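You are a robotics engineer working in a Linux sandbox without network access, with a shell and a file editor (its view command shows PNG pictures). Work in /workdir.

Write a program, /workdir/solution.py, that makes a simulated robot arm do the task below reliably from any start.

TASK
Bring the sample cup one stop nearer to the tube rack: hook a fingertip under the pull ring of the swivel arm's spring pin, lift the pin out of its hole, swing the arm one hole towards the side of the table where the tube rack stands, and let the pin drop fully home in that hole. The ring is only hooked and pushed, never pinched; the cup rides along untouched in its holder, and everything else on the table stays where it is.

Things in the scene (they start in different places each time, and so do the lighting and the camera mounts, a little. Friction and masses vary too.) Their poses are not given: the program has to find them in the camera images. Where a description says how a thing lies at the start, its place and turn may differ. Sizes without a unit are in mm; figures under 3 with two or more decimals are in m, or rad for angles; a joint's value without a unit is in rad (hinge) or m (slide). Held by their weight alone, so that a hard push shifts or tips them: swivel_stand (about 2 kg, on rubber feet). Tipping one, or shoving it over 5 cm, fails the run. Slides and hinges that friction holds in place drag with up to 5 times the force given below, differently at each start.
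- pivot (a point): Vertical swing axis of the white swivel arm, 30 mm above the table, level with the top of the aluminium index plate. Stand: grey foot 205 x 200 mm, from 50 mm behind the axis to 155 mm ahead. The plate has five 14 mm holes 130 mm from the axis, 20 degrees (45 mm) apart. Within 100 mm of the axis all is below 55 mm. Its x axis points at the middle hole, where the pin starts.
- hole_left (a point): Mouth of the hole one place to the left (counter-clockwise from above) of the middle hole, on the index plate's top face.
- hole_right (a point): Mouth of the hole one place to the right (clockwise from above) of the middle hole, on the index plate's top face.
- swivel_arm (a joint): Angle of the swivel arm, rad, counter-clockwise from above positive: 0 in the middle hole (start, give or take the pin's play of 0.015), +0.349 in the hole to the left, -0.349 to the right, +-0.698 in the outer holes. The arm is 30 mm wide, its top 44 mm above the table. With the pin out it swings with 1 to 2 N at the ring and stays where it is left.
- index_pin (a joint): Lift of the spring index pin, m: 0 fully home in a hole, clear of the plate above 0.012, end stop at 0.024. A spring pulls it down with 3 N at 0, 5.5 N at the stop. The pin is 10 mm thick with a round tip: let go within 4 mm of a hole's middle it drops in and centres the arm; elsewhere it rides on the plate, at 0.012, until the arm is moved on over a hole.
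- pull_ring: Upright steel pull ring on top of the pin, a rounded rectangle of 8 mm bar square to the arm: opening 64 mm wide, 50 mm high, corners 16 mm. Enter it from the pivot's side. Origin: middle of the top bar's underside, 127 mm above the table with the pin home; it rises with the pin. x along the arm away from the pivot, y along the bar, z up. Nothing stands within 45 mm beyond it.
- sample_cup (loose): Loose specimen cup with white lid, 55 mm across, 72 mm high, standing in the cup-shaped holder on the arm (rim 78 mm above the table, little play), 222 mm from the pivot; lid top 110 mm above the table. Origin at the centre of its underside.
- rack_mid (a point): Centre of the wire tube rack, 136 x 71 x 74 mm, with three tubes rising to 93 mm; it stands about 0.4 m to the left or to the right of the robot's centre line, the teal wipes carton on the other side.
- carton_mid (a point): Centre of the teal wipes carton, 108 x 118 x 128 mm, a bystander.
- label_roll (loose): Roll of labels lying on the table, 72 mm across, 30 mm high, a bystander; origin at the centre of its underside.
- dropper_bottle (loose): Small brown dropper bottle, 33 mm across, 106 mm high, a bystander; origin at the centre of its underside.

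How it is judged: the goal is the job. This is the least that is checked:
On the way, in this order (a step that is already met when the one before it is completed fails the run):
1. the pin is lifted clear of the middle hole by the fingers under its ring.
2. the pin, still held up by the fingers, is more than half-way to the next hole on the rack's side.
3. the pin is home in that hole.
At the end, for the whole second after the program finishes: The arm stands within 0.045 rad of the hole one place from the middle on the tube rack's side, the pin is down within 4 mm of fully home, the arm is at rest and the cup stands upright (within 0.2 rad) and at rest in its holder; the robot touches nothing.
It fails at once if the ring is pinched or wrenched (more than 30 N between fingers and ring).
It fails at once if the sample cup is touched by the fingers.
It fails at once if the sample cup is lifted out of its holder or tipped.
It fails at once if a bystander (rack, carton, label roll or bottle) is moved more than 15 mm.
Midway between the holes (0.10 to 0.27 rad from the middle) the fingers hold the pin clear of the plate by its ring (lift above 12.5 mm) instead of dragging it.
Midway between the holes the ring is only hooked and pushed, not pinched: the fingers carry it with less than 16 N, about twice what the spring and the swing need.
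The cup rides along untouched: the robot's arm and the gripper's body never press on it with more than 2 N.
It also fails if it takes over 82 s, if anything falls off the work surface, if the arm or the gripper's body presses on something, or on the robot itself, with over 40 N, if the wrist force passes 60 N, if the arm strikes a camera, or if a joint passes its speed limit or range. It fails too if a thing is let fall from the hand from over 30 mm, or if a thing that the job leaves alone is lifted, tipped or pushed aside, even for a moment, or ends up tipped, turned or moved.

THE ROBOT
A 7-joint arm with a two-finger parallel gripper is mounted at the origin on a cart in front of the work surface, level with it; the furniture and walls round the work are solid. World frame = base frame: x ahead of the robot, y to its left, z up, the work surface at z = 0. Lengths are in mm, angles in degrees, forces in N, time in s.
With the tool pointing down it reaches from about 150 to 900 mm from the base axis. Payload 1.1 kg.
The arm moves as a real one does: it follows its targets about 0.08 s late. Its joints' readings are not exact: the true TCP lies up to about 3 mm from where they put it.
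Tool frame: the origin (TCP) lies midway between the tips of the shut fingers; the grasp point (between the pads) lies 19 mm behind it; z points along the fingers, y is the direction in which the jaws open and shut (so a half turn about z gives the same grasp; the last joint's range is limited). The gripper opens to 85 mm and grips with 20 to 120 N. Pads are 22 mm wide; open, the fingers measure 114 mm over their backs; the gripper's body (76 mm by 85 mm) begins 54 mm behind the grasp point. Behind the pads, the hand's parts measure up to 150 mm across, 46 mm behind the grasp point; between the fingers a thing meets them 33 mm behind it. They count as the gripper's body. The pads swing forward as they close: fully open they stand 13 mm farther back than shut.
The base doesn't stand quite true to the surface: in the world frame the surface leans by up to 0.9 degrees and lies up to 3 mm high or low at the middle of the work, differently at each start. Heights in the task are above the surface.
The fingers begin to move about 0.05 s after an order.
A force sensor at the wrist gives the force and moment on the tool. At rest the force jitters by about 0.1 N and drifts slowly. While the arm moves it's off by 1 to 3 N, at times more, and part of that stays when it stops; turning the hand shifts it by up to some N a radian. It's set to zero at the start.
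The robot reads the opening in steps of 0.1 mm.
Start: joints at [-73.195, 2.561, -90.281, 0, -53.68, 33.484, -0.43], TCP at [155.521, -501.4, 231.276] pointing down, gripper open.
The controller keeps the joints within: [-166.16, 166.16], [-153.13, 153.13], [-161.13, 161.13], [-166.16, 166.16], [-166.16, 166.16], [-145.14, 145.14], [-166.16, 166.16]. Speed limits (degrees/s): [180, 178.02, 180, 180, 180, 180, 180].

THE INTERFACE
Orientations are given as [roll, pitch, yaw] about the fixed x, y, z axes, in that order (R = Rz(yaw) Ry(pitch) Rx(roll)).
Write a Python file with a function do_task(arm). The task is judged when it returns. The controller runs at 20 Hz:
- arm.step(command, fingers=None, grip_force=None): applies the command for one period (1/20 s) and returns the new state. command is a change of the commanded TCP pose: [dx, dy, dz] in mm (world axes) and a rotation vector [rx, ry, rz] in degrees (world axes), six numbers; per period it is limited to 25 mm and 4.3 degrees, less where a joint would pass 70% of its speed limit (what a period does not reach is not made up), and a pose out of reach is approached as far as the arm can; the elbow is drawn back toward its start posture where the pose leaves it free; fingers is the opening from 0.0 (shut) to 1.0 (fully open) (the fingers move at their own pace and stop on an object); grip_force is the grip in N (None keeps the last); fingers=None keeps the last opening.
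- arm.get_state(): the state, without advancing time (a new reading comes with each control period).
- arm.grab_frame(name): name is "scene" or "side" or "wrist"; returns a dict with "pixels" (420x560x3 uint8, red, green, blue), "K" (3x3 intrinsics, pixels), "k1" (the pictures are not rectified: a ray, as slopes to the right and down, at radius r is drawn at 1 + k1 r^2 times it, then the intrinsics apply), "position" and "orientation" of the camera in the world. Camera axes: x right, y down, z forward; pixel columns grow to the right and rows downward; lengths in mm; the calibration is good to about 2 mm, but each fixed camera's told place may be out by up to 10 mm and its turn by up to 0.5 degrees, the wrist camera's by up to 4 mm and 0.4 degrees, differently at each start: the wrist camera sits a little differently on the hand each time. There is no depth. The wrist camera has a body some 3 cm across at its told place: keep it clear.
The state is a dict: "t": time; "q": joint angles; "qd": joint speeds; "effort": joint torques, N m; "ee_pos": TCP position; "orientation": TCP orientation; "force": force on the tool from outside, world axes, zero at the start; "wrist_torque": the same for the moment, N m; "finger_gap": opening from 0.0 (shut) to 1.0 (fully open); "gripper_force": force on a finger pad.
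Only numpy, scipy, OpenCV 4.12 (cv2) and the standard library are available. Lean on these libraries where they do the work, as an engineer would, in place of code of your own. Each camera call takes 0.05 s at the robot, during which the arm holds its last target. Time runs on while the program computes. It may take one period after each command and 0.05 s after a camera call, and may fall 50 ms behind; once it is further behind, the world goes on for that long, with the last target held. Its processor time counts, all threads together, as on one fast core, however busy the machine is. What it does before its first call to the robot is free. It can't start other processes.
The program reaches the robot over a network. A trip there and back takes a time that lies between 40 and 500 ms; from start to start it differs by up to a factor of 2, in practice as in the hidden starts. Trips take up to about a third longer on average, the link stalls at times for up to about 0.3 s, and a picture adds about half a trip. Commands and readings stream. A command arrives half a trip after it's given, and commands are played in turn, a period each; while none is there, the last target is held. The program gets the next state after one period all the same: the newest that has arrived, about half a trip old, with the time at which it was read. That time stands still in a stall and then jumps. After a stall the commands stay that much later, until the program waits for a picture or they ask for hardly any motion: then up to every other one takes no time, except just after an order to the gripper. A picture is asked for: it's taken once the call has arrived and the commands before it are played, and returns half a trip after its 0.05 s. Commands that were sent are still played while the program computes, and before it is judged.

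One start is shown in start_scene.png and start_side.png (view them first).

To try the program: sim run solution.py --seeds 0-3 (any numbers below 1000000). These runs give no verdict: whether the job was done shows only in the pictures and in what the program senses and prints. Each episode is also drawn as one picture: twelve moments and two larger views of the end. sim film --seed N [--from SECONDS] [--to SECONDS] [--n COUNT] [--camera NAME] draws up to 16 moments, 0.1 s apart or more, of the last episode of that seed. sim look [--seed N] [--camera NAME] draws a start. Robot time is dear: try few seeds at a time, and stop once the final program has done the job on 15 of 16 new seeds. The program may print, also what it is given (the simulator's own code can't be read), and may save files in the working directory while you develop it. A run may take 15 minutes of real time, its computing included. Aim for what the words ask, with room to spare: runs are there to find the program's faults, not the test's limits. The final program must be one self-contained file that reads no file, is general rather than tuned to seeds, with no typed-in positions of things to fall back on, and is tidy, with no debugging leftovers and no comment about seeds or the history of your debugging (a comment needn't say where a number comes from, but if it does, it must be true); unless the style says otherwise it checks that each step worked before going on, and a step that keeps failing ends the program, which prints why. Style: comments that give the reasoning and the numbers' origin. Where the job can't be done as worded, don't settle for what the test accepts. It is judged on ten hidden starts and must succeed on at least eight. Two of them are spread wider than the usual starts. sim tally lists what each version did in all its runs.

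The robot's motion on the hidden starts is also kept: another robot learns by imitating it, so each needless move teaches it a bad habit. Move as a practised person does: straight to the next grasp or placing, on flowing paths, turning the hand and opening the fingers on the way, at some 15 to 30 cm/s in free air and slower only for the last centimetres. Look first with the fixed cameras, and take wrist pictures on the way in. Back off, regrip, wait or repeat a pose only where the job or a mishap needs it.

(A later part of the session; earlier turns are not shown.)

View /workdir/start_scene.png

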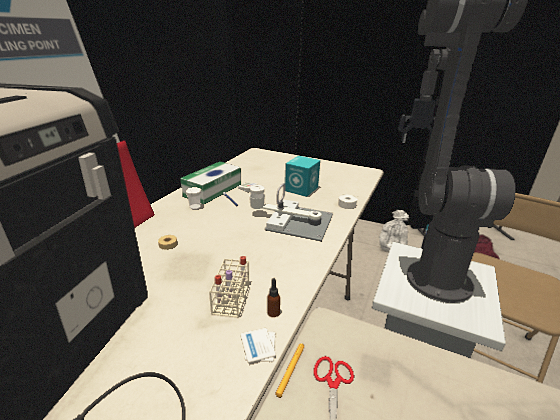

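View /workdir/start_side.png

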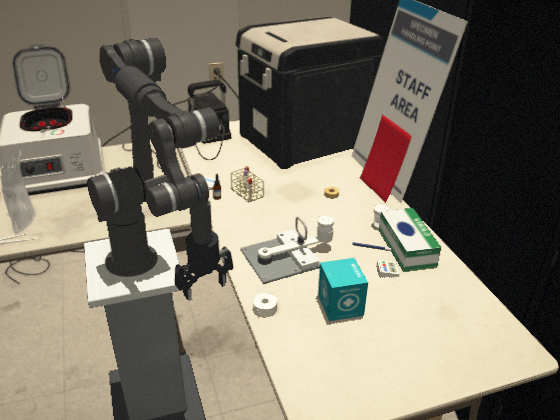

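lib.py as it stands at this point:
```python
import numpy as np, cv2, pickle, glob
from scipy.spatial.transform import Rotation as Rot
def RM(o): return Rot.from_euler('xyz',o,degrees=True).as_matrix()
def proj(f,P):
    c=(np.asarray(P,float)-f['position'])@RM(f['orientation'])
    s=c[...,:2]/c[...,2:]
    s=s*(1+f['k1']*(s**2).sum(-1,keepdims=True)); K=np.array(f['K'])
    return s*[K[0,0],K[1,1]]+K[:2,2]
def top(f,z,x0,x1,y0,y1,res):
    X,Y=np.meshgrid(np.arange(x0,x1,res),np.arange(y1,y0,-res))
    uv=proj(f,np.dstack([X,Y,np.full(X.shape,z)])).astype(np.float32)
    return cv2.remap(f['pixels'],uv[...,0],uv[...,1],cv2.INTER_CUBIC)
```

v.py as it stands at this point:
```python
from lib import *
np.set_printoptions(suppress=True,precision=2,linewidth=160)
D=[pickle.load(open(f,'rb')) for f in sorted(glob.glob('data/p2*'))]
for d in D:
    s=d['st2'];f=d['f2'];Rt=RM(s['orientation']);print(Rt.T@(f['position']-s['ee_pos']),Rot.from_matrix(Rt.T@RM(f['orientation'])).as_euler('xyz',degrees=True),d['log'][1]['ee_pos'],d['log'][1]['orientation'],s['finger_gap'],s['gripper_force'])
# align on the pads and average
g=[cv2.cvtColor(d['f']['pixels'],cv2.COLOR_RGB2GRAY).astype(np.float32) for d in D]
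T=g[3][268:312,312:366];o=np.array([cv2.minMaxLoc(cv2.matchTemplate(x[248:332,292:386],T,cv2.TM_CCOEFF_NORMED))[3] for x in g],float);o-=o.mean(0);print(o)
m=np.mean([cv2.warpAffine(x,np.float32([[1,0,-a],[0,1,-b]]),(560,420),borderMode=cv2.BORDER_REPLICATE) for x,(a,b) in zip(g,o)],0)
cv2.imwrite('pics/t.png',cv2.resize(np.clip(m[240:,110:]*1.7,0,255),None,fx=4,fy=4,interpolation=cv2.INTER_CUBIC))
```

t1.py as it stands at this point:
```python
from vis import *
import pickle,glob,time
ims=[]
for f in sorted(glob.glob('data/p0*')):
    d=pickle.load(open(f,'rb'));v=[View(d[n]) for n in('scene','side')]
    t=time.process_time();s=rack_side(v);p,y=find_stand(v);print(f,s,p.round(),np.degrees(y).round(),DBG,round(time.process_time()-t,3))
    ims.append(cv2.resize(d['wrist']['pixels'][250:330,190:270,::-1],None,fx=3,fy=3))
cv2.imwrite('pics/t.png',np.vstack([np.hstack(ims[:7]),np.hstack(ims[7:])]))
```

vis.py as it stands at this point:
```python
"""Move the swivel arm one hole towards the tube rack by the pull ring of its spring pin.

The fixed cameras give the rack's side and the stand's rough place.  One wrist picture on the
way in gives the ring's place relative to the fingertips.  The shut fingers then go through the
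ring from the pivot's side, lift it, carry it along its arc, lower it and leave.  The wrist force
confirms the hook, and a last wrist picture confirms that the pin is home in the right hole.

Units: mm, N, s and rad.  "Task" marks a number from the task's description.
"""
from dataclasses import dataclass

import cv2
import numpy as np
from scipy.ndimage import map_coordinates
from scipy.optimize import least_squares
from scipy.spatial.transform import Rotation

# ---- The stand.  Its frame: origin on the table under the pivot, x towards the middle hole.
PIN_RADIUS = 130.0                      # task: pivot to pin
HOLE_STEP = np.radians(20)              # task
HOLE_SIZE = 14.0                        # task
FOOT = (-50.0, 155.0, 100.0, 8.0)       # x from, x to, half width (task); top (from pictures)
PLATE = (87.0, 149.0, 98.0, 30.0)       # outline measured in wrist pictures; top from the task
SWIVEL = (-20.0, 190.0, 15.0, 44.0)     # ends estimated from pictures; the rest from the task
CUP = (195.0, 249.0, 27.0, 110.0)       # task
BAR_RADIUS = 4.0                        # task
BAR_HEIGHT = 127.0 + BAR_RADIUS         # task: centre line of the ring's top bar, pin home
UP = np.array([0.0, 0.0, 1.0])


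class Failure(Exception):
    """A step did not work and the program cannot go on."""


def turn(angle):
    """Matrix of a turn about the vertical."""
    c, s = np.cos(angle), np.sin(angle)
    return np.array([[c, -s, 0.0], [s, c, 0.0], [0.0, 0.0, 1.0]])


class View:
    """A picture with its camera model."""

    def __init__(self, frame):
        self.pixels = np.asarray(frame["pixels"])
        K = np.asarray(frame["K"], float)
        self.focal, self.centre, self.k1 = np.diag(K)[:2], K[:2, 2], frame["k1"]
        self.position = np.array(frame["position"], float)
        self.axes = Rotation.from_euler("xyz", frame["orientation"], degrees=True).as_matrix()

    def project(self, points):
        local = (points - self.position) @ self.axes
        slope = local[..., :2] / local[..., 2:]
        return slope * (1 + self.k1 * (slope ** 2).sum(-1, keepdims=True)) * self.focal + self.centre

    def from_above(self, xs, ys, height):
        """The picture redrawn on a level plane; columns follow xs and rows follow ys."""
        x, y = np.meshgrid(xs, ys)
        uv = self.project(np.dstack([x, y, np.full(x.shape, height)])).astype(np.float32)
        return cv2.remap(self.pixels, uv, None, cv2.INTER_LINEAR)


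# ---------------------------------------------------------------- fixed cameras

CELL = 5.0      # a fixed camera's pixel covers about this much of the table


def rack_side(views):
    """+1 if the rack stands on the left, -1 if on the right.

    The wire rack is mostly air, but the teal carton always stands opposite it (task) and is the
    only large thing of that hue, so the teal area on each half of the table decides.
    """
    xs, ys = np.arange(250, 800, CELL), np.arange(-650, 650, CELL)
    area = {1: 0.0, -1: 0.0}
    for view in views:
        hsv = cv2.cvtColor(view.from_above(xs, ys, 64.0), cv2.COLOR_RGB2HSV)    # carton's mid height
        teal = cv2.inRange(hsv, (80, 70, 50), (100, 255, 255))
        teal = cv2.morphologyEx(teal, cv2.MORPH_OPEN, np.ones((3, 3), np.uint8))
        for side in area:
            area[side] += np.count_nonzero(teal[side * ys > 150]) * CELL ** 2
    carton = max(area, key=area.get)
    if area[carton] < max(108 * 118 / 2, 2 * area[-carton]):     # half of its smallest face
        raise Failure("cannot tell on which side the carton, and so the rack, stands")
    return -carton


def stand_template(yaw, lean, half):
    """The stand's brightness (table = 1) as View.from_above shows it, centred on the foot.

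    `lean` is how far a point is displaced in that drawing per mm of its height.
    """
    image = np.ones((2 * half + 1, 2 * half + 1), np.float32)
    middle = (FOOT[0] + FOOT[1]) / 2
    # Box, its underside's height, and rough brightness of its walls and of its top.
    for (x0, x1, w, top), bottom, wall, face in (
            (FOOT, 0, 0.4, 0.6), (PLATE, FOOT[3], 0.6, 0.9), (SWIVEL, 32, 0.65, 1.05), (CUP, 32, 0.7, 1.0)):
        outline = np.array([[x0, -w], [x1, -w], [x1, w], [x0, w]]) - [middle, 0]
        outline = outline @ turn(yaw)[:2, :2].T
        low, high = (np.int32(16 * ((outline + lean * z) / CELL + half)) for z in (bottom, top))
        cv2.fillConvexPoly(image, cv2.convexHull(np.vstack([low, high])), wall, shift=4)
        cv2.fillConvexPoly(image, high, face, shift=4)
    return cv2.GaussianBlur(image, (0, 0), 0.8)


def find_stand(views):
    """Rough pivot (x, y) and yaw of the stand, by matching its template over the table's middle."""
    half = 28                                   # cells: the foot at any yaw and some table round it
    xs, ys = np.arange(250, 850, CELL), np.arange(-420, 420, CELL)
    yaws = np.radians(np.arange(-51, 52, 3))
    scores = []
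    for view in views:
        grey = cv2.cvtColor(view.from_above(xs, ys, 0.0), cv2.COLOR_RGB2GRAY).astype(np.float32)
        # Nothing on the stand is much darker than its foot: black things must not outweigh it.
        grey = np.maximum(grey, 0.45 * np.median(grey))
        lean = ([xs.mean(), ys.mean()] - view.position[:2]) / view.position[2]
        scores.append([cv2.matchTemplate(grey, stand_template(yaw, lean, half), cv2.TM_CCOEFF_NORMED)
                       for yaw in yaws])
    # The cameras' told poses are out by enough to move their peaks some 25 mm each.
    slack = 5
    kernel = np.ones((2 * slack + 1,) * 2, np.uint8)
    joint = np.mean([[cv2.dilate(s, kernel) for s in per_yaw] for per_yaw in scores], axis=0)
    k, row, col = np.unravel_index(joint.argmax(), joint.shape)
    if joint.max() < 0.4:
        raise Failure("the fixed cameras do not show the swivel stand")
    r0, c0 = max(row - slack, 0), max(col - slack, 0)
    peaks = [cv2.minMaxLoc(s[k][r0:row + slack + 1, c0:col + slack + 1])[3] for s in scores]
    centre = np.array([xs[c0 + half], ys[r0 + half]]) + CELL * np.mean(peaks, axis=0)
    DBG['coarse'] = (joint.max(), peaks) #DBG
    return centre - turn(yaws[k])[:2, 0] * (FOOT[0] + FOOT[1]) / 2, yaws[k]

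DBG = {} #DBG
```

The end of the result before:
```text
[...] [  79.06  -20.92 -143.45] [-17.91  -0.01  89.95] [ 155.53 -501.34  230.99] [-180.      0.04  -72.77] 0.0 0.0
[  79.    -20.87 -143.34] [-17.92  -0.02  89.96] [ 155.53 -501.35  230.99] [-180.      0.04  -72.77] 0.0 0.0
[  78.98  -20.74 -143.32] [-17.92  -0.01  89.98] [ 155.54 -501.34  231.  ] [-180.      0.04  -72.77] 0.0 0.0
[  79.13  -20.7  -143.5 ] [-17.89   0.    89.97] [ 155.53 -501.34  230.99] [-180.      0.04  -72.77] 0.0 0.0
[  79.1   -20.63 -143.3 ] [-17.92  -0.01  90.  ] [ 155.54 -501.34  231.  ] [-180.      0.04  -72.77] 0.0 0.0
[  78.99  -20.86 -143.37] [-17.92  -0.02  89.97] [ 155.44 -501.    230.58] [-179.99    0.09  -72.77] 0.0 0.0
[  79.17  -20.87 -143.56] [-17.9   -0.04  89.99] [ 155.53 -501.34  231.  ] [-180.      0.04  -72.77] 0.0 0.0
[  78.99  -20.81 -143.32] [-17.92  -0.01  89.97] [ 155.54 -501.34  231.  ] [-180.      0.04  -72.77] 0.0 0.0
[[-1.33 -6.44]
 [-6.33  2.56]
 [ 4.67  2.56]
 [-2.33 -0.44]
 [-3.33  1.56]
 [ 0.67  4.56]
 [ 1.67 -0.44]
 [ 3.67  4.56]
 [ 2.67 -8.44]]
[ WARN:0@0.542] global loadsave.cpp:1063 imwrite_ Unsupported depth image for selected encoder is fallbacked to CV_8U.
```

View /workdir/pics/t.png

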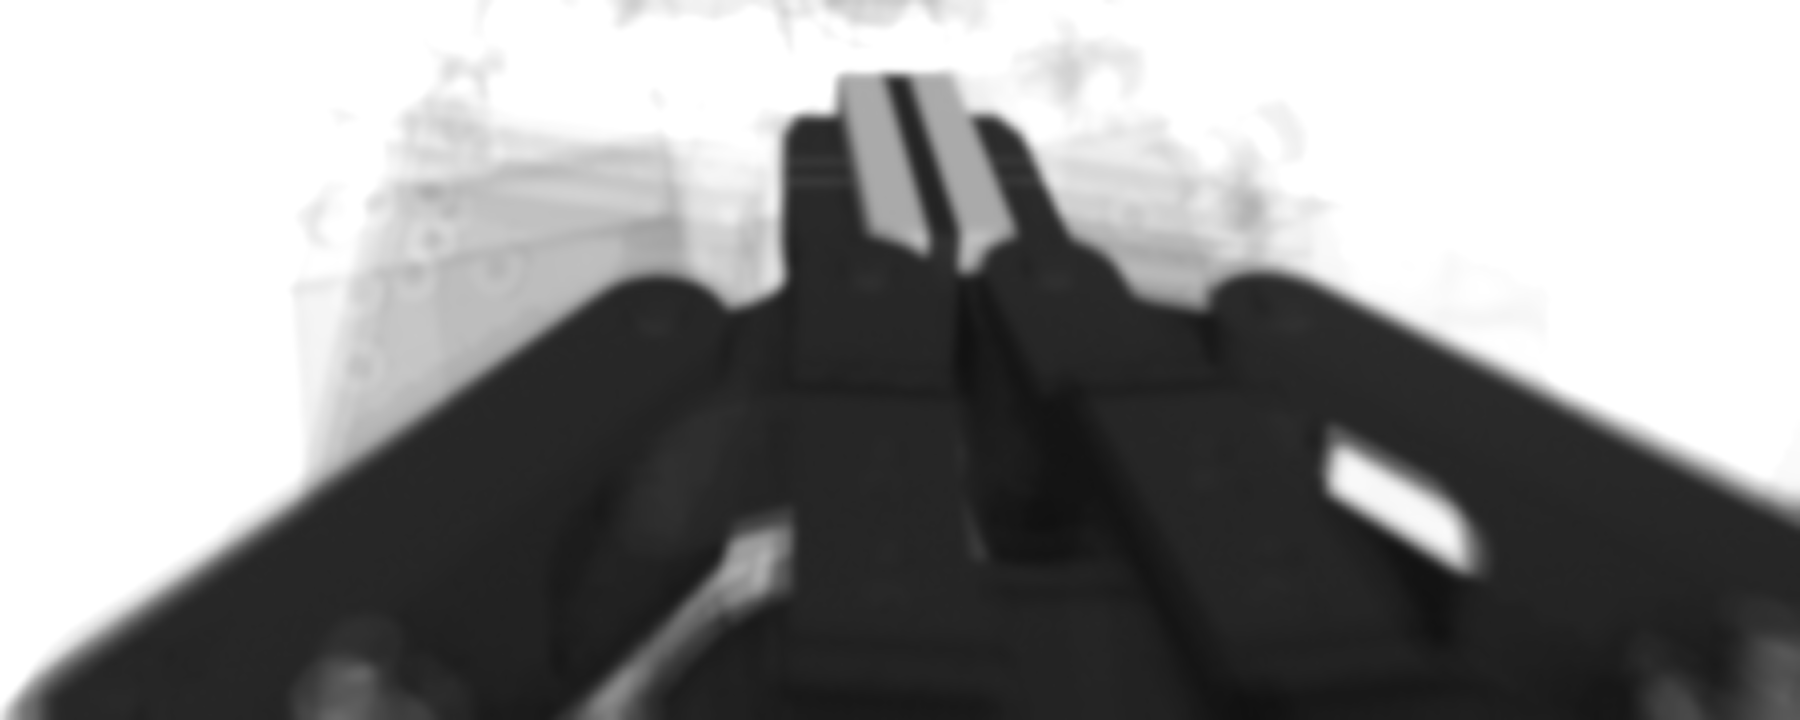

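```bash
cd /workdir; cat > v.py <<'E'
from lib import *
np.set_printoptions(suppress=True,precision=1,linewidth=160)
o=np.array([79.2,-20.8,-143.5]);R=RM([-17.9,0,90])
for n,v in dict(tipL=(842,72),tipR=(952,72),s1=(884,76),s2=(909,76),s3=(929,234),s4=(959,234),rl=(869,234),rr=(1018,234),shL=(810,115),shR=(990,115),fL=(784,140),fL2=(784,260),fR=(1022,140),fR2=(1066,235),
  L1=(605,291),L2=(60,665),R1=(1320,285),R2=(1780,495),kL=(662,274),kR=(1260,271)).items():
    uv=(np.array(v)+.5)/4-.5+[110,240];s=(uv-[286.33,209.367])/327.528;s=s/(1-.04*s@s);d=R@np.r_[s,1]
    print(n,uv,*[o+d*(x-o[0])/d[0] for x in(7,11,13.5,19.5)])
E
python3 v.py
```

```text
tipL [320.1 257.6] [ 7.  -4.1  2.6] [11.  -5.1 -5.5] [ 13.5  -5.6 -10.5] [ 19.5  -7.  -22.7]
tipR [347.6 257.6] [7.  9.4 2.6] [11.   7.8 -5.5] [ 13.5   6.7 -10.6] [ 19.5   4.2 -22.7]
s1 [330.6 258.6] [7.  0.9 1.5] [11.  -0.3 -6.5] [ 13.5  -1.1 -11.5] [ 19.5  -2.9 -23.6]
s2 [336.9 258.6] [7.  4.  1.5] [11.   2.6 -6.5] [ 13.5   1.7 -11.5] [ 19.5  -0.3 -23.6]
s3 [341.9 298.1] [  7.    0.9 -32.8] [ 11.   -0.3 -39. ] [ 13.5  -1.  -42.8] [ 19.5  -2.8 -52. ]
s4 [349.4 298.1] [  7.    3.8 -32.9] [ 11.    2.5 -39. ] [ 13.5   1.6 -42.8] [ 19.5  -0.4 -52. ]
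rl [326.9 298.1] [  7.   -5.  -32.8] [ 11.   -5.8 -38.9] [ 13.5  -6.4 -42.8] [ 19.5  -7.7 -52. ]
rr [364.1 298.1] [  7.    9.6 -32.9] [ 11.    7.9 -39. ] [ 13.5   6.9 -42.9] [ 19.5   4.4 -52.1]
shL [312.1 268.4] [ 7.  -8.9 -8.4] [ 11.   -9.6 -15.9] [ 13.5 -10.  -20.6] [ 19.5 -11.  -31.8]
shR [357.1 268.4] [ 7.  11.9 -8.5] [ 11.   10.1 -16. ] [ 13.5   8.9 -20.7] [ 19.5   6.2 -31.9]
fL [305.6 274.6] [  7.  -12.2 -14.2] [ 11.  -12.7 -21.4] [ 13.5 -13.  -25.9] [ 19.5 -13.7 -36.6]
fL2 [305.6 304.6] [  7.  -13.5 -37.1] [ 11.  -13.9 -43. ] [ 13.5 -14.2 -46.7] [ 19.5 -14.8 -55.6]
fR [365.1 274.6] [  7.   14.2 -14.4] [ 11.   12.3 -21.5] [ 13.5  11.1 -26. ] [ 19.5   8.2 -36.7]
fR2 [376.1 298.4] [  7.   14.3 -33.1] [ 11.   12.3 -39.2] [ 13.5  11.1 -43.1] [ 19.5   8.2 -52.2]
L1 [260.9 312.4] [  7.  -30.1 -42. ] [ 11.  -29.6 -47.6] [ 13.5 -29.2 -51.1] [ 19.5 -28.5 -59.6]
L2 [124.6 405.9] [  7.  -61.7 -81.8] [ 11.  -59.5 -85.2] [ 13.5 -58.  -87.4] [ 19.5 -54.6 -92.5]
R1 [439.6 310.9] [  7.   35.7 -41.6] [ 11.   32.5 -47.3] [ 13.5  30.6 -50.8] [ 19.5  25.9 -59.3]
R2 [554.6 363.4] [  7.   58.7 -68.5] [ 11.   54.3 -72.6] [ 13.5  51.6 -75.2] [ 19.5  44.9 -81.5]
kL [275.1 308.1] [  7.  -25.  -39.4] [ 11.  -24.7 -45.1] [ 13.5 -24.6 -48.8] [ 19.5 -24.2 -57.4]
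kR [424.6 307.4] [  7.   31.  -39.3] [ 11.   28.1 -45.1] [ 13.5  26.3 -48.7] [ 19.5  22.  -57.4]
```

```bash
cd /workdir; cat > fine.py <<'E'

# ---------------------------------------------------------------- wrist camera

# The wrist camera's told pose in the tool frame, read off the frames and states.
MOUNT_POSITION = np.array([79.2, -20.8, -143.5])
MOUNT_AXES = Rotation.from_euler("xyz", [-17.9, 0, 90], degrees=True).as_matrix()
# Edges of one shut finger in the tool frame, measured in wrist pictures; the other finger is
# its mirror image.  Each is listed so that its darker side lies against edge_normals().
FINGER_EDGES = (
    ((11, 1.45, -2), (11, 1.45, -33)),          # black rubber against the pad's grey plate
    ((11, 7.1, -33), (11, 7.1, -14)),           # that plate against the black finger
    ((11, 2.8, 0), (11, 5.5, 0)),               # the pad's tip
    ((7, 8.5, -3.4), (7, 11.0, -3.4)),          # the finger's shoulder
    ((7, 13.7, -9.4), (7, 14.4, -29)),          # the finger's back
    ((13.5, 31.1, -47.2), (13.5, 52, -72.5)),   # the outer link
)
# Pixels that the shut gripper can hide, whichever way the camera sits.
GRIPPER_OUTLINE = np.array([[95, 420], [255, 298], [294, 296], [294, 258], [312, 244], [356, 244],
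                            [392, 294], [445, 294], [560, 345], [560, 420]])


def edge(a, b, spacing=4.0):
    """Samples of a straight edge, as pairs of points a little apart: shape (n, 2, 3)."""
    a, b = np.array(a, float), np.array(b, float)
    count = max(2, round(np.linalg.norm(b - a) / spacing))
    return a + ((np.arange(count)[:, None, None] + [[0.5], [0.51]]) / count) * (b - a)


def edge_normals(view, samples):
    """Pixels of edge samples, and the unit normals of the edges there."""
    uv = view.project(samples)
    along = uv[..., 1, :] - uv[..., 0, :]
    return uv[..., 0, :], along[..., ::-1] * [1, -1] / np.linalg.norm(along, axis=-1, keepdims=True)


def fixed_edges():
    """Edges of the index plate's top, its free holes and the foot's sides."""
    x0, x1, w, z = PLATE
    corners = [(x0, -w, z), (x1, -w, z), (x1, w, z), (x0, w, z)]
    parts = [edge(corners[i - 1], corners[i]) for i in range(4)]
    parts += [edge((0, y, FOOT[3]), (80, y, FOOT[3]), 8) for y in (-FOOT[2], FOOT[2])]
    a = np.radians(np.arange(0, 360, 36))[:, None] + [0, 0.01]
    rim = HOLE_SIZE / 2 * np.stack([np.cos(a), np.sin(a), 0 * a], -1)
    parts += [rim + turn(k * HOLE_STEP) @ [PIN_RADIUS, 0, z] for k in range(-2, 3)]
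    return np.vstack(parts)


def ring_centre_line():
    """The ring's 64 x 50 opening plus the bar; pictures show each corner as two straight pieces."""
    a = np.radians([0, 45, 90])
    quarter = np.c_[20 + 16 * np.cos(a), 13 + 16 * np.sin(a)]
    half = np.vstack([quarter, quarter[::-1] * [-1, 1]])
    loop = [(PIN_RADIUS, y, BAR_HEIGHT - 29 + z) for y, z in np.vstack([half, -half])]
    return np.vstack([edge(loop[i - 1], loop[i], 3.0) for i in range(len(loop))])


FIXED_EDGES, RING_LINE = fixed_edges(), ring_centre_line()


@dataclass
class Stand:
    """Pose of the stand in the world, with the swivel arm's angle and the pin's lift."""
    x: float
    y: float
    z: float = 0.0
    roll: float = 0.0
    pitch: float = 0.0
    yaw: float = 0.0
    angle: float = 0.0
    lift: float = 0.0

    def to_world(self, points):
        axes = Rotation.from_euler("xyz", [self.roll, self.pitch, self.yaw]).as_matrix()
        return points @ axes.T + [self.x, self.y, self.z]

    def ring_edges(self, view):
        """Both outlines of the round bar as `view` sees them, the bar being the darker side."""
        line = self.to_world(RING_LINE @ turn(self.angle).T + self.lift * UP)
        out = np.cross(line[:, 1] - line[:, 0], line[:, 0] - view.position)[:, None]
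        out *= BAR_RADIUS / np.linalg.norm(out, axis=-1, keepdims=True)
        return np.vstack([line + out, line[:, ::-1] - out])


class WristView(View):
    """A wrist picture with the fingers shut, its camera placed by where it shows the fingers.

    The told camera place may be out by 4 mm, too much for a pin that must land within 4 mm.
    After this correction, places found in the picture are right relative to the fingertips.
    """

    def __init__(self, frame):
        super().__init__(frame)
        self.colours = cv2.GaussianBlur(self.pixels.astype(np.float32), (0, 0), 0.7)
        tool_axes = self.axes @ MOUNT_AXES.T
        finger = np.vstack([edge(a, b, 2.0) for a, b in FINGER_EDGES])
        fingers = np.vstack([finger, finger[:, ::-1] * [1, -1, 1]])
        fingers = (fingers - MOUNT_POSITION) @ tool_axes.T + self.position
        signed = np.ones(len(fingers), bool)
        steps = np.arange(-7, 7.1, 1.0)
        shifts = np.array([(x, y, 0) for x in steps for y in steps]) @ self.axes.T
        shift = shifts[self.score(fingers + shifts[:, None, None], signed, 1).argmax()]
        shift, found = self.fit(lambda s: fingers + s, signed, shift, np.zeros(3), 3.0)
        DBG['fingers'] = (shift @ tool_axes).round(2), found.mean().round(2); self.fingers = fingers #DBG
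        if found.mean() < 0.6:
            raise Failure("the wrist picture does not show the shut fingers")
        self.position -= shift

    def contrast(self, uv, normals, signed, offsets):
        """Relative colour step across each edge, at each of the `offsets` (pixels) along its normal.

        Relative, so that shade does not weaken an edge.  Hue counts as well as brightness, as
        the plate can be just as bright as the table.  `signed` edges must get brighter outwards.
        """
        spots = (uv[..., None, :] + offsets[:, None] * normals[..., None, :])
        a, b = (cv2.remap(self.colours, np.float32(spots + s * normals[..., None, :]).reshape(len(uv), -1, 2),
                          None, cv2.INTER_LINEAR, borderMode=cv2.BORDER_REPLICATE) for s in (-1, 1))
        step = (b - a).reshape(*spots.shape[:-1], 3)
        level = (a + b).reshape(step.shape).mean(-2, keepdims=True) / 2 + 30   # 30: keeps black's noise down
        light = (step / level).mean(-1)
        ratio = step / ((a + b).reshape(step.shape) / 2 + 30)
        hue = np.linalg.norm(ratio - ratio.mean(-1, keepdims=True), axis=-1)
        return np.where(signed[:, None], np.maximum(light, 0), np.hypot(light, 2 * hue))

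    def score(self, candidates, signed, reach):
        """For each candidate set of edge samples, how well it lies within `reach` pixels of edges."""
        best = self.contrast(*edge_normals(self, candidates), signed, np.array([-reach, reach]) / 2).max(-1)
        return (best / (best + 0.1)).mean(-1)       # saturating: many faint edges beat a few shadows

    def fit(self, model, signed, start, expected, spread):
        """Pull the edges model(values) onto the picture's, values being `expected` +- `spread`.

        Returns the values and which samples ended within a pixel of an edge.
        """
        values = np.array(start, float)
        for reach in (5.0, 3.0, 2.0, 2.0):
            offsets = np.arange(-reach, reach + 0.1, 0.25)
            uv, normals = edge_normals(self, model(values))
            strength = gaussian_filter1d(self.contrast(uv, normals, signed, offsets), 1.5, mode="nearest")
            peaks = strength[:, 1:-1] * ((strength[:, 1:-1] >= strength[:, :-2]) & (strength[:, 1:-1] > strength[:, 2:]))
            # Prefer near peaks, or a faint true edge would lose against a shadow beside it.
            merit = peaks / (peaks + 0.1) * np.exp(-0.5 * (offsets[1:-1] / reach) ** 2)
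            seen = peaks.max(1) > 0.02
            target = uv + offsets[1:-1][merit.argmax(1), None] * normals

            def misses(v):
                return ((self.project(model(v)[:, 0]) - target) * normals).sum(1)

            # Cauchy loss at half a pixel, written out so that it spares the prior's terms.
            def residuals(v):
                miss = misses(v)[seen]
                return np.r_[np.sign(miss) * np.sqrt(np.log1p((miss / (0.25 * reach)) ** 2)), (v - expected) / spread]

            values = least_squares(residuals, values, x_scale=spread, max_nfev=6).x
        return values, seen & (np.abs(misses(values)) < 1.0)

    def fit_stand(self, start, expected, spread):
        """Fit the ring and the visible parts of the plate and foot together."""
        hidden = cv2.fillPoly(np.zeros(self.pixels.shape[:2], np.uint8), [GRIPPER_OUTLINE], 1)
        for u, v in self.project(start.ring_edges(self)[:, 0]):
            cv2.circle(hidden, (round(u), round(v)), 7, 1, -1)
        uv = self.project(start.to_world(FIXED_EDGES[:, 0]))
        beside_arm = np.abs(FIXED_EDGES[:, 0] @ turn(start.angle)[:, 1]) > SWIVEL[2] + 7
        fixed = FIXED_EDGES[beside_arm & (map_coordinates(hidden, uv.T[::-1], order=0, cval=1) == 0)]
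        on_ring = np.arange(len(fixed) + 2 * len(RING_LINE)) >= len(fixed)

        def model(values):
            stand = Stand(*values)
            return np.vstack([stand.to_world(fixed), stand.ring_edges(self)])

        values, found = self.fit(model, on_ring, astuple(start), astuple(expected), np.array(astuple(spread)))
        DBG['fit'] = found[on_ring].mean().round(2), found[~on_ring].mean().round(2); self.dbg = model(values), found #DBG
        if min(found[on_ring].mean(), found[~on_ring].mean()) < 0.45:
            raise Failure("the wrist picture does not match the ring and the index plate")
        return Stand(*values)

    def locate_stand(self, rough):
        """The stand's exact pose, the pin being in the middle hole, given the fixed cameras' guess."""
        steps = np.arange(-36, 37, 3.0)
        shifts = np.array([(x, y, 0) for x in steps for y in steps])
        ring = rough.ring_edges(self)[::2]
        # The ring first: it is small enough for the guessed yaw to do.  Then the yaw, about the ring.
        shift = shifts[self.score(ring + shifts[:, None, None], np.ones(len(ring), bool), 2).argmax()]
        pin = rough.to_world(np.array([PIN_RADIUS, 0, 0])) + shift
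        ray = pin + BAR_HEIGHT * UP - self.position
        # Sliding along the ray to the ring leaves the ring in place and moves the plate.
        options = [Stand(*(pin + z * ray / ray[2] - turn(yaw)[:, 0] * PIN_RADIUS), yaw=yaw)
                   for yaw in rough.yaw + np.radians(np.arange(-9, 9.1, 1.5)) for z in (-6, 0, 6)]
        scores = self.score(np.array([s.to_world(FIXED_EDGES) for s in options]), np.zeros(len(FIXED_EDGES), bool), 2)
        start = options[scores.argmax()]
        # Spreads: table height and lean plus the robot's own errors, and the pin's play (task).
        return self.fit_stand(start, replace(start, z=0.0), Stand(30, 30, 4, 0.008, 0.008, 0.1, 0.01, 0.01))

    def locate_pin(self, stand):
        """The arm's angle and the pin's lift, anywhere on the plate, the stand's pose being known."""
        options = [replace(stand, angle=angle, lift=lift)
                   for angle in np.arange(-0.75, 0.75, 0.015) for lift in (0, 4, 8, 12)]
        rings = np.array([s.ring_edges(self)[::2] for s in options])
        start = options[self.score(rings, np.ones(rings.shape[1], bool), 2).argmax()]
        return self.fit_stand(start, start, Stand(1, 1, 1, 0.003, 0.003, 0.005, 0.1, 10))
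E
sed -i 's/from dataclasses import dataclass/from dataclasses import astuple, dataclass, replace/; s/import map_coordinates/import gaussian_filter1d, map_coordinates/' vis.py
cat > t2.py <<'E'
exec(open('vis.py').read()+open('fine.py').read())
import pickle,glob,time
np.set_printoptions(suppress=True,precision=2,linewidth=200)
def draw(w):
    im=cv2.resize(w.pixels[...,::-1],None,fx=2,fy=2,interpolation=cv2.INTER_CUBIC)
    m,fo=w.dbg
    for p,k in zip(w.project(m[:,0]),fo): cv2.circle(im,tuple(np.int32((p*2+.5)*16)),20,(0,255,0) if k else (0,0,255),-1,cv2.LINE_AA,4)
    for p in w.project(w.fingers[:,0]): cv2.circle(im,tuple(np.int32((p*2+.5)*16)),16,(0,255,255),-1,cv2.LINE_AA,4)
    return im[270:730,330:930]
if __name__=='__main__':
  ims=[]
  for f in sorted(glob.glob('data/p2*')):
    d=pickle.load(open(f,'rb'))
    for k in('f2','f'):
        t=time.process_time();w=WristView(d[k]);t1=time.process_time();s=w.locate_stand(Stand(*d['p'],yaw=d['y']))
        print(np.array(astuple(s))*[1,1,1,57.3,57.3,57.3,130,1]-[*d['p'],0,0,0,d['y']*57.3,0,0],s.to_world(turn(s.angle)@[130,0,131]),DBG,round(t1-t,2),round(time.process_time()-t1,2))
    ims.append(draw(w))
  cv2.imwrite(f'pics/t.png',np.vstack([np.hstack(ims[i:i+3]) for i in range(0,9,3)]))
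E
python3 t2.py | sed 's/np.float64//g'
```

View /workdir/pics/t.png

```text
[ 3.6   0.82  6.77 -0.57  0.23  1.46  0.12 -0.  ] [630.12  70.23 137.23] {'fingers': (array([-1.05,  1.92,  2.49]), (0.9)), 'fit': ((0.86), (0.97))} 0.03 0.08
[ 3.64  0.75  6.58 -0.55  0.21  1.49  0.12 -0.  ] [630.11  70.18 137.11] {'fingers': (array([-0.97,  1.89,  2.34]), (0.93)), 'fit': ((0.86), (0.93))} 0.02 0.07
[-3.56 -1.75  3.19 -0.19  0.93  1.12 -0.09  0.  ] [567.54  24.18 132.07] {'fingers': (array([-3.57, -0.82, -0.79]), (0.99)), 'fit': ((0.84), (0.93))} 0.03 0.08
[-3.57 -1.77  3.13 -0.28  0.95  1.11 -0.21  0.  ] [567.57  24.23 131.95] {'fingers': (array([-3.5 , -0.84, -0.93]), (0.98)), 'fit': ((0.85), (0.94))} 0.02 0.07
[-15.49  -3.     7.54  -0.29   0.66   2.37   1.09   0.  ] [591.15 -91.6  137.02] {'fingers': (array([-2.75,  3.51, -1.69]), (0.88)), 'fit': ((0.82), (0.97))} 0.02 0.07
[-15.53  -3.02   7.66  -0.29   0.66   2.38   1.09   0.  ] [591.1  -91.59 137.15] {'fingers': (array([-2.82,  3.54, -1.57]), (0.89)), 'fit': ((0.82), (0.95))} 0.02 0.07
[ 9.5  -7.4   5.75  0.09 -0.29  0.23 -0.53  0.  ] [572.85 -12.13 137.4 ] {'fingers': (array([-2.2 ,  0.83, -0.69]), (0.92)), 'fit': ((0.84), (0.96))} 0.03 0.08
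[ 9.46 -7.37  5.77  0.05 -0.28  0.21 -0.59  0.  ] [572.83 -12.11 137.41] {'fingers': (array([-2.2 ,  0.83, -0.69]), (0.92)), 'fit': ((0.84), (0.94))} 0.02 0.08
[-6.08 12.76  4.12 -0.57  0.18  1.2   0.69  0.  ] [540.06 114.58 134.7 ] {'fingers': (array([-3.17,  0.56, -0.2 ]), (0.81)), 'fit': ((0.8), (0.96))} 0.03 0.08
[-5.93 12.77  3.87 -0.57  0.2   1.2   0.65 -0.  ] [540.25 114.59 134.41] {'fingers': (array([-3.08,  0.54, -0.41]), (0.81)), 'fit': ((0.84), (0.95))} 0.03 0.08
[  4.98 -23.24   1.15   0.42  -0.26   1.35   0.21   0.  ] [552.35 -58.43 132.73] {'fingers': (array([-3.7 ,  1.93, -2.17]), (0.81)), 'fit': ((0.76), (0.96))} 0.03 0.08
[  5.02 -23.25   1.12   0.35  -0.25   1.33   0.09   0.  ] [552.41 -58.44 132.68] {'fingers': (array([-3.71,  1.94, -2.17]), (0.78)), 'fit': ((0.76), (0.95))} 0.02 0.08
[-4.34  8.4   1.41  0.04 -1.    0.52 -0.89 -0.  ] [580.75  22.5  134.65] {'fingers': (array([-1.91,  2.21, -1.47]), (0.92)), 'fit': ((0.88), (0.93))} 0.03 0.09
[-4.33  8.39  1.31  0.   -0.97  0.52 -0.95 -0.  ] [580.82  22.52 134.49] {'fingers': (array([-1.86,  2.19, -1.54]), (0.93)), 'fit': ((0.89), (0.92))} 0.03 0.09
[14.38  1.76  3.77  0.35 -0.13  2.26  0.52 -0.  ] [ 619.21 -117.47  135.07] {'fingers': (array([-2.81,  2.83, -3.88]), (0.88)), 'fit': ((0.85), (0.93))} 0.03 0.09
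[14.38  1.64  3.61  0.35 -0.12  2.27  0.53 -0.  ] [ 619.25 -117.56  134.88] {'fingers': (array([-2.68,  2.77, -4.11]), (0.89)), 'fit': ((0.87), (0.93))} 0.03 0.09
[-5.04 -2.56  3.78  0.32  0.01  2.03 -1.12  0.  ] [571.94 -36.98 134.74] {'fingers': (array([0.43, 3.13, 2.78]), (0.79)), 'fit': ((0.87), (0.92))} 0.03 0.09
[-5.02 -2.57  3.78  0.33 -0.    2.03 -1.08  0.  ] [571.93 -36.95 134.78] {'fingers': (array([0.4 , 3.14, 2.82]), (0.77)), 'fit': ((0.86), (0.92))} 0.03 0.08
```

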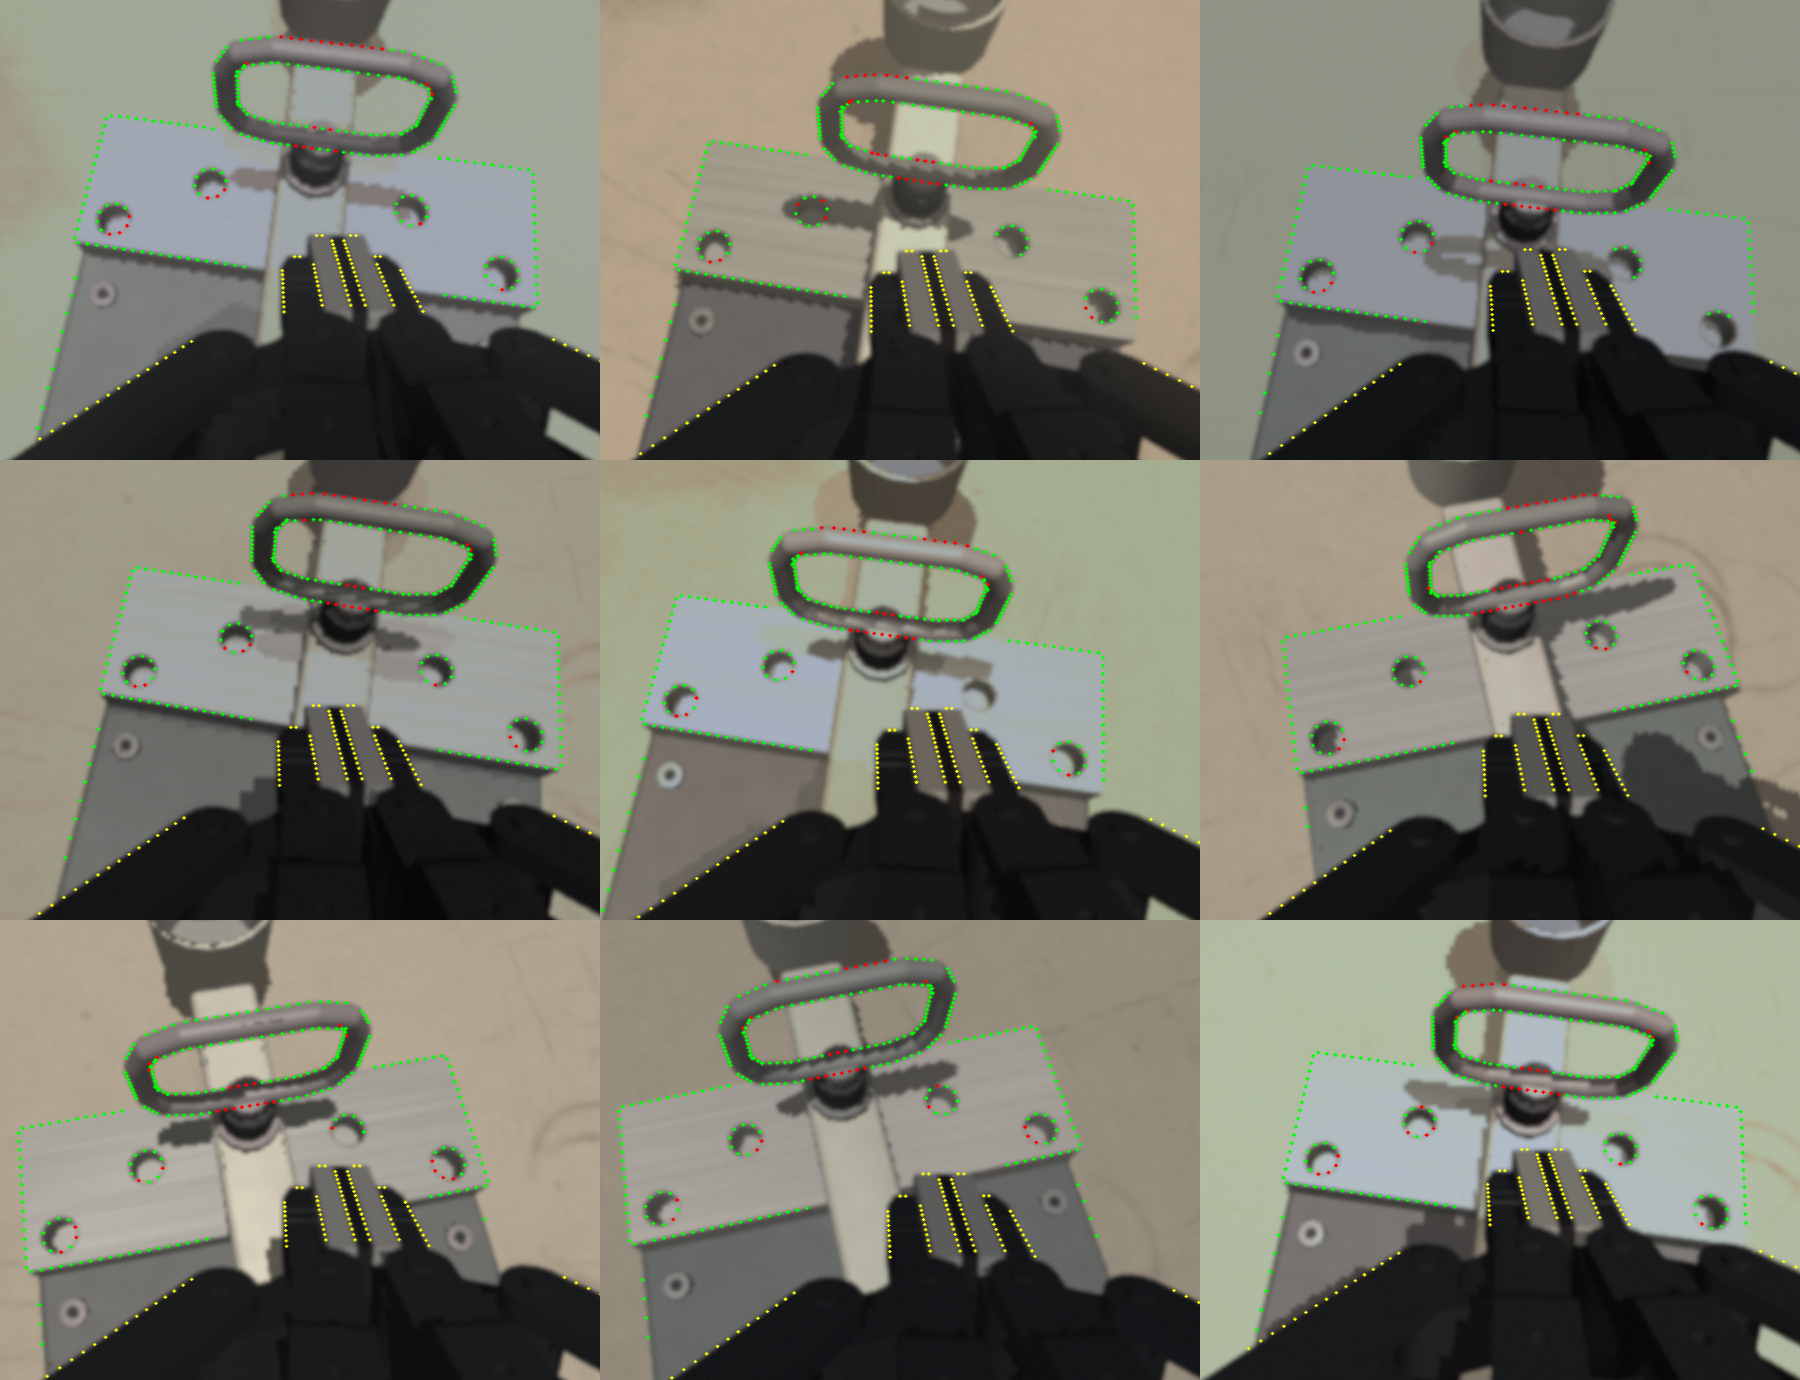

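```bash
cd /workdir; cat vis.py fine.py mot.py > probe3.py; cat >> probe3.py <<'E'
import pickle
def do_task(arm):
    np.set_printoptions(suppress=True,precision=1,linewidth=200)
    F=[arm.grab_frame(n) for n in('scene','side')];v=[View(f) for f in F];h=Hand(arm)
    s=rack_side(v);p,y=find_stand(v)
    h.move([np.r_[p,0]+turn(y)@[65,s*2,145]],280,hand_axes(y+s*HOLE_STEP/2),0.7)
    st=WristView(arm.grab_frame('wrist')).locate_stand(Stand(*p,yaw=y))
    A=hand_axes(st.yaw+s*HOLE_STEP/2);R=turn(st.yaw);B=st.to_world(turn(st.angle)@[130,0,131]);off=A@[15,0,-18]
    tcp=lambda x,y,z:B+R@[x,y,z]-off
    h.move([tcp(-25,0,0),tcp(0,0,-10)],[100,60],A)
    def hold(n):
        for i in range(n):h.send(h.position,h.axes)
    fr=[]
    def ramp(name,d,n,lim,k):
        hold(8);f0=np.mean([q['force'] for q in h.states[-3:]],0);i0=len(h.states)
        for i in range(n):
            h.send(h.position+R@d,h.axes)
            if np.linalg.norm(h.states[-1]['force']-f0)>lim:break
        hold(6);print(name,'side',s,'cmd end',(h.position+off-B)@R)
        L=[q for q in h.states[i0::k] if np.linalg.norm(q['force']-f0)>.7]
        print(' | '.join('%s %s'%(((q['ee_pos']+off-B)@R),((q['force']-f0)@R)) for q in L))
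        fr.append(arm.grab_frame('wrist'))
    h.move([tcp(0,s*6,-4)],30);ramp('lead',[0,s*.2,0],90,3,3)
    h.move([tcp(0,-s*6,-4)],30);ramp('trail',[0,-s*.2,0],90,3,3)
    h.move([tcp(0,0,-10)],30);ramp('up',[0,0,.25],150,11,5)
    h.move([tcp(0,0,-10)],30)
    pickle.dump(dict(fr=fr,st=astuple(st)),open('/workdir/data/p3_%d.pkl'%int(F[0]['position'][0]*1000),'wb'))
E
sim run probe3.py --seeds 0-1 | grep -v drawn;  cat > v.py <<'E'
from lib import *
ims=[cv2.resize(x['pixels'][130:400,190:490,::-1],None,fx=2,fy=2) for f in sorted(glob.glob('data/p3*')) for x in pickle.load(open(f,'rb'))['fr']]
cv2.imwrite(f'pics/t.png',np.vstack([np.hstack(ims[i:i+3]) for i in range(0,len(ims),3)]))
E
python3 v.py
```

View /workdir/pics/t.png

```text
seed 0: ran (27.75 s, 0.06 s of it while the program computed)
  peaks (forces smoothed over 0.04 s; joint_speed as a share of its limit): {'wrist_N': 17.6, 'joint_speed': 0.34}
  printed:
    lead side -1 cmd end [  0.  -21.6  -4. ]
    [  0.6 -19.   -3.1] [-0.5  0.9 -0.4] | [  0.6 -19.4  -3.1] [-0.9  2.  -0.6] | [  0.7 -19.8  -3. ] [-1.4  3.6 -1.4] | [  0.7 -20.5  -3. ] [-2.   4.  -1.2]
    trail side -1 cmd end [-0.  16.6 -4. ]
    [ 0.1 13.8 -3.7] [ 0.1 -0.9  0. ] | [-0.1 14.1 -3.8] [ 0.2 -1.9  0.2] | [-0.2 14.5 -3.8] [ 0.3 -2.9  0.2] | [-0.2 14.9 -3.9] [ 0.3 -3.8  0.5] | [-0.2 15.8 -3.9] [-0.4 -3.9  0.8]
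    up side -1 cmd end [ 0.   0.  25.8]
    [-0.4 -0.2 -1.6] [-0.1  0.1 -2.2] | [-0.6 -0.4 -0.6] [-0.5 -0.1 -3.2] | [-0.4 -0.4  1. ] [-1.5 -0.1 -3.6] | [-0.3 -0.3  2.4] [-1.9 -0.3 -3.5] | [-0.3 -0.3  3.6] [-2.2 -0.5 -3.7] | [-0.2 -0.3  4.9] [-2.3 -0.6 -3.6] | [-0.2 -0.3  6.2] [-2.5 -1.  -4. ] | [-0.2 -0.3  7.5] [-2.3 -1.2 -4.4] | [-0.1 -0.2  8.8] [-2.7 -1.5 -4.2] | [-0.1 -0.2 10. ] [-2.7 -1.7 -4.1] | [-0.1 -0.2 11.2] [-2.9 -1.7 -4.3] | [-0.1 -0.2 12.6] [-2.9 -2.  -4.8] | [-0.1 -0.2 13.8] [-2.8 -2.  -4.6] | [-0.1 -0.2 15.1] [-2.9 -2.3 -4.9] | [-0.1 -0.2 16.2] [-2.9 -2.2 -4.8] | [-0.1 -0.2 17.6] [-2.9 -2.6 -5. ] | [-0.1 -0.2 18.8] [-3.  -2.6 -5. ] | [-0.1 -0.2 20. ] [-3.  -3.1 -5.3] | [-0.1 -0.2 21.4] [-2.9 -3.2 -5.2] | [-0.1 -0.2 22.6] [-3.1 -3.5 -5.3] | [-0.4 -0.2 23.2] [-0.7 -3.2 -9. ] | [-0.6 -0.2 23.5] [ -0.9  -2.8 -10.7]
seed 1: ran (24.96 s, 0.07 s of it while the program computed)
  peaks (forces smoothed over 0.04 s; joint_speed as a share of its limit): {'wrist_N': 17.5, 'joint_speed': 0.22}
  printed:
    lead side 1 cmd end [ 0.   8.8 -4. ]
    [ 0.4  6.3 -3.1] [-0.6 -0.7 -0.6] | [ 0.6  6.4 -2.9] [-1.  -1.5 -2.1] | [ 0.6  7.2 -2.9] [-1.3 -1.7 -2.6] | [ 0.5  8.1 -3. ] [-0.7 -1.4 -1.3]
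    trail side 1 cmd end [ -0.  -19.2  -4. ]
    [ -0.2 -14.2  -3.9] [ 0.1  0.9 -0.1] | [ -0.2 -14.5  -3.9] [ 0.2  1.6 -0.1] | [ -0.2 -15.3  -3.9] [-0.5  1.4 -0.2] | [ -0.2 -16.   -3.9] [-1.2  1.6 -0.1] | [ -0.2 -16.7  -3.9] [-1.7  1.9 -0. ] | [ -0.2 -17.3  -3.9] [-2.2  1.7  0.1] | [ -0.3 -17.8  -3.9] [-2.8  2.4  0.2] | [ -0.3 -18.   -4. ] [-2.8  3.4  0.2]
    up side 1 cmd end [ 0.   0.  25.8]
    [-0.3  0.  -2.6] [-0.3  0.  -1.4] | [-0.6  0.2 -1.7] [-0.6 -0.1 -3.4] | [-0.4  0.2 -0.2] [-1.2 -0.3 -3.4] | [-0.2  0.2  1.1] [-1.8  0.  -3.5] | [-0.2  0.1  2.6] [-1.8  0.1 -3.6] | [-0.1  0.1  3.9] [-2.   0.4 -3.8] | [-0.1  0.1  5.1] [-2.1  0.3 -4.1] | [-0.1  0.   6.4] [-2.2  0.4 -4. ] | [-0.1  0.   7.7] [-1.9  0.6 -4.1] | [-0.1  0.   8.9] [-2.1  0.5 -4.1] | [-0.1 -0.  10.2] [-2.   0.5 -4.1] | [-0.1 -0.  11.5] [-1.8  0.3 -4.3] | [-0.  -0.  12.6] [-1.8  0.2 -4.5] | [-0.  -0.  13.9] [-2.   0.2 -4.6] | [-0.  -0.  15.2] [-1.4  0.2 -4.8] | [-0.  -0.  16.4] [-1.9  0.3 -4.8] | [-0.  -0.  17.7] [-1.6  0.2 -5.3] | [-0.  -0.  18.8] [-1.7  0.4 -5.2] | [-0.  -0.1 20.2] [-1.1  0.5 -5.6] | [-0.  -0.1 21.4] [-1.3  0.1 -5.3] | [-0.2 -0.  22.4] [-0.8 -0.1 -7. ] | [-0.6  0.2 23.1] [-1.1 -0.2 -9.5] | [-1.   0.5 23.8] [ -1.2  -0.6 -14. ]
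2 run
```

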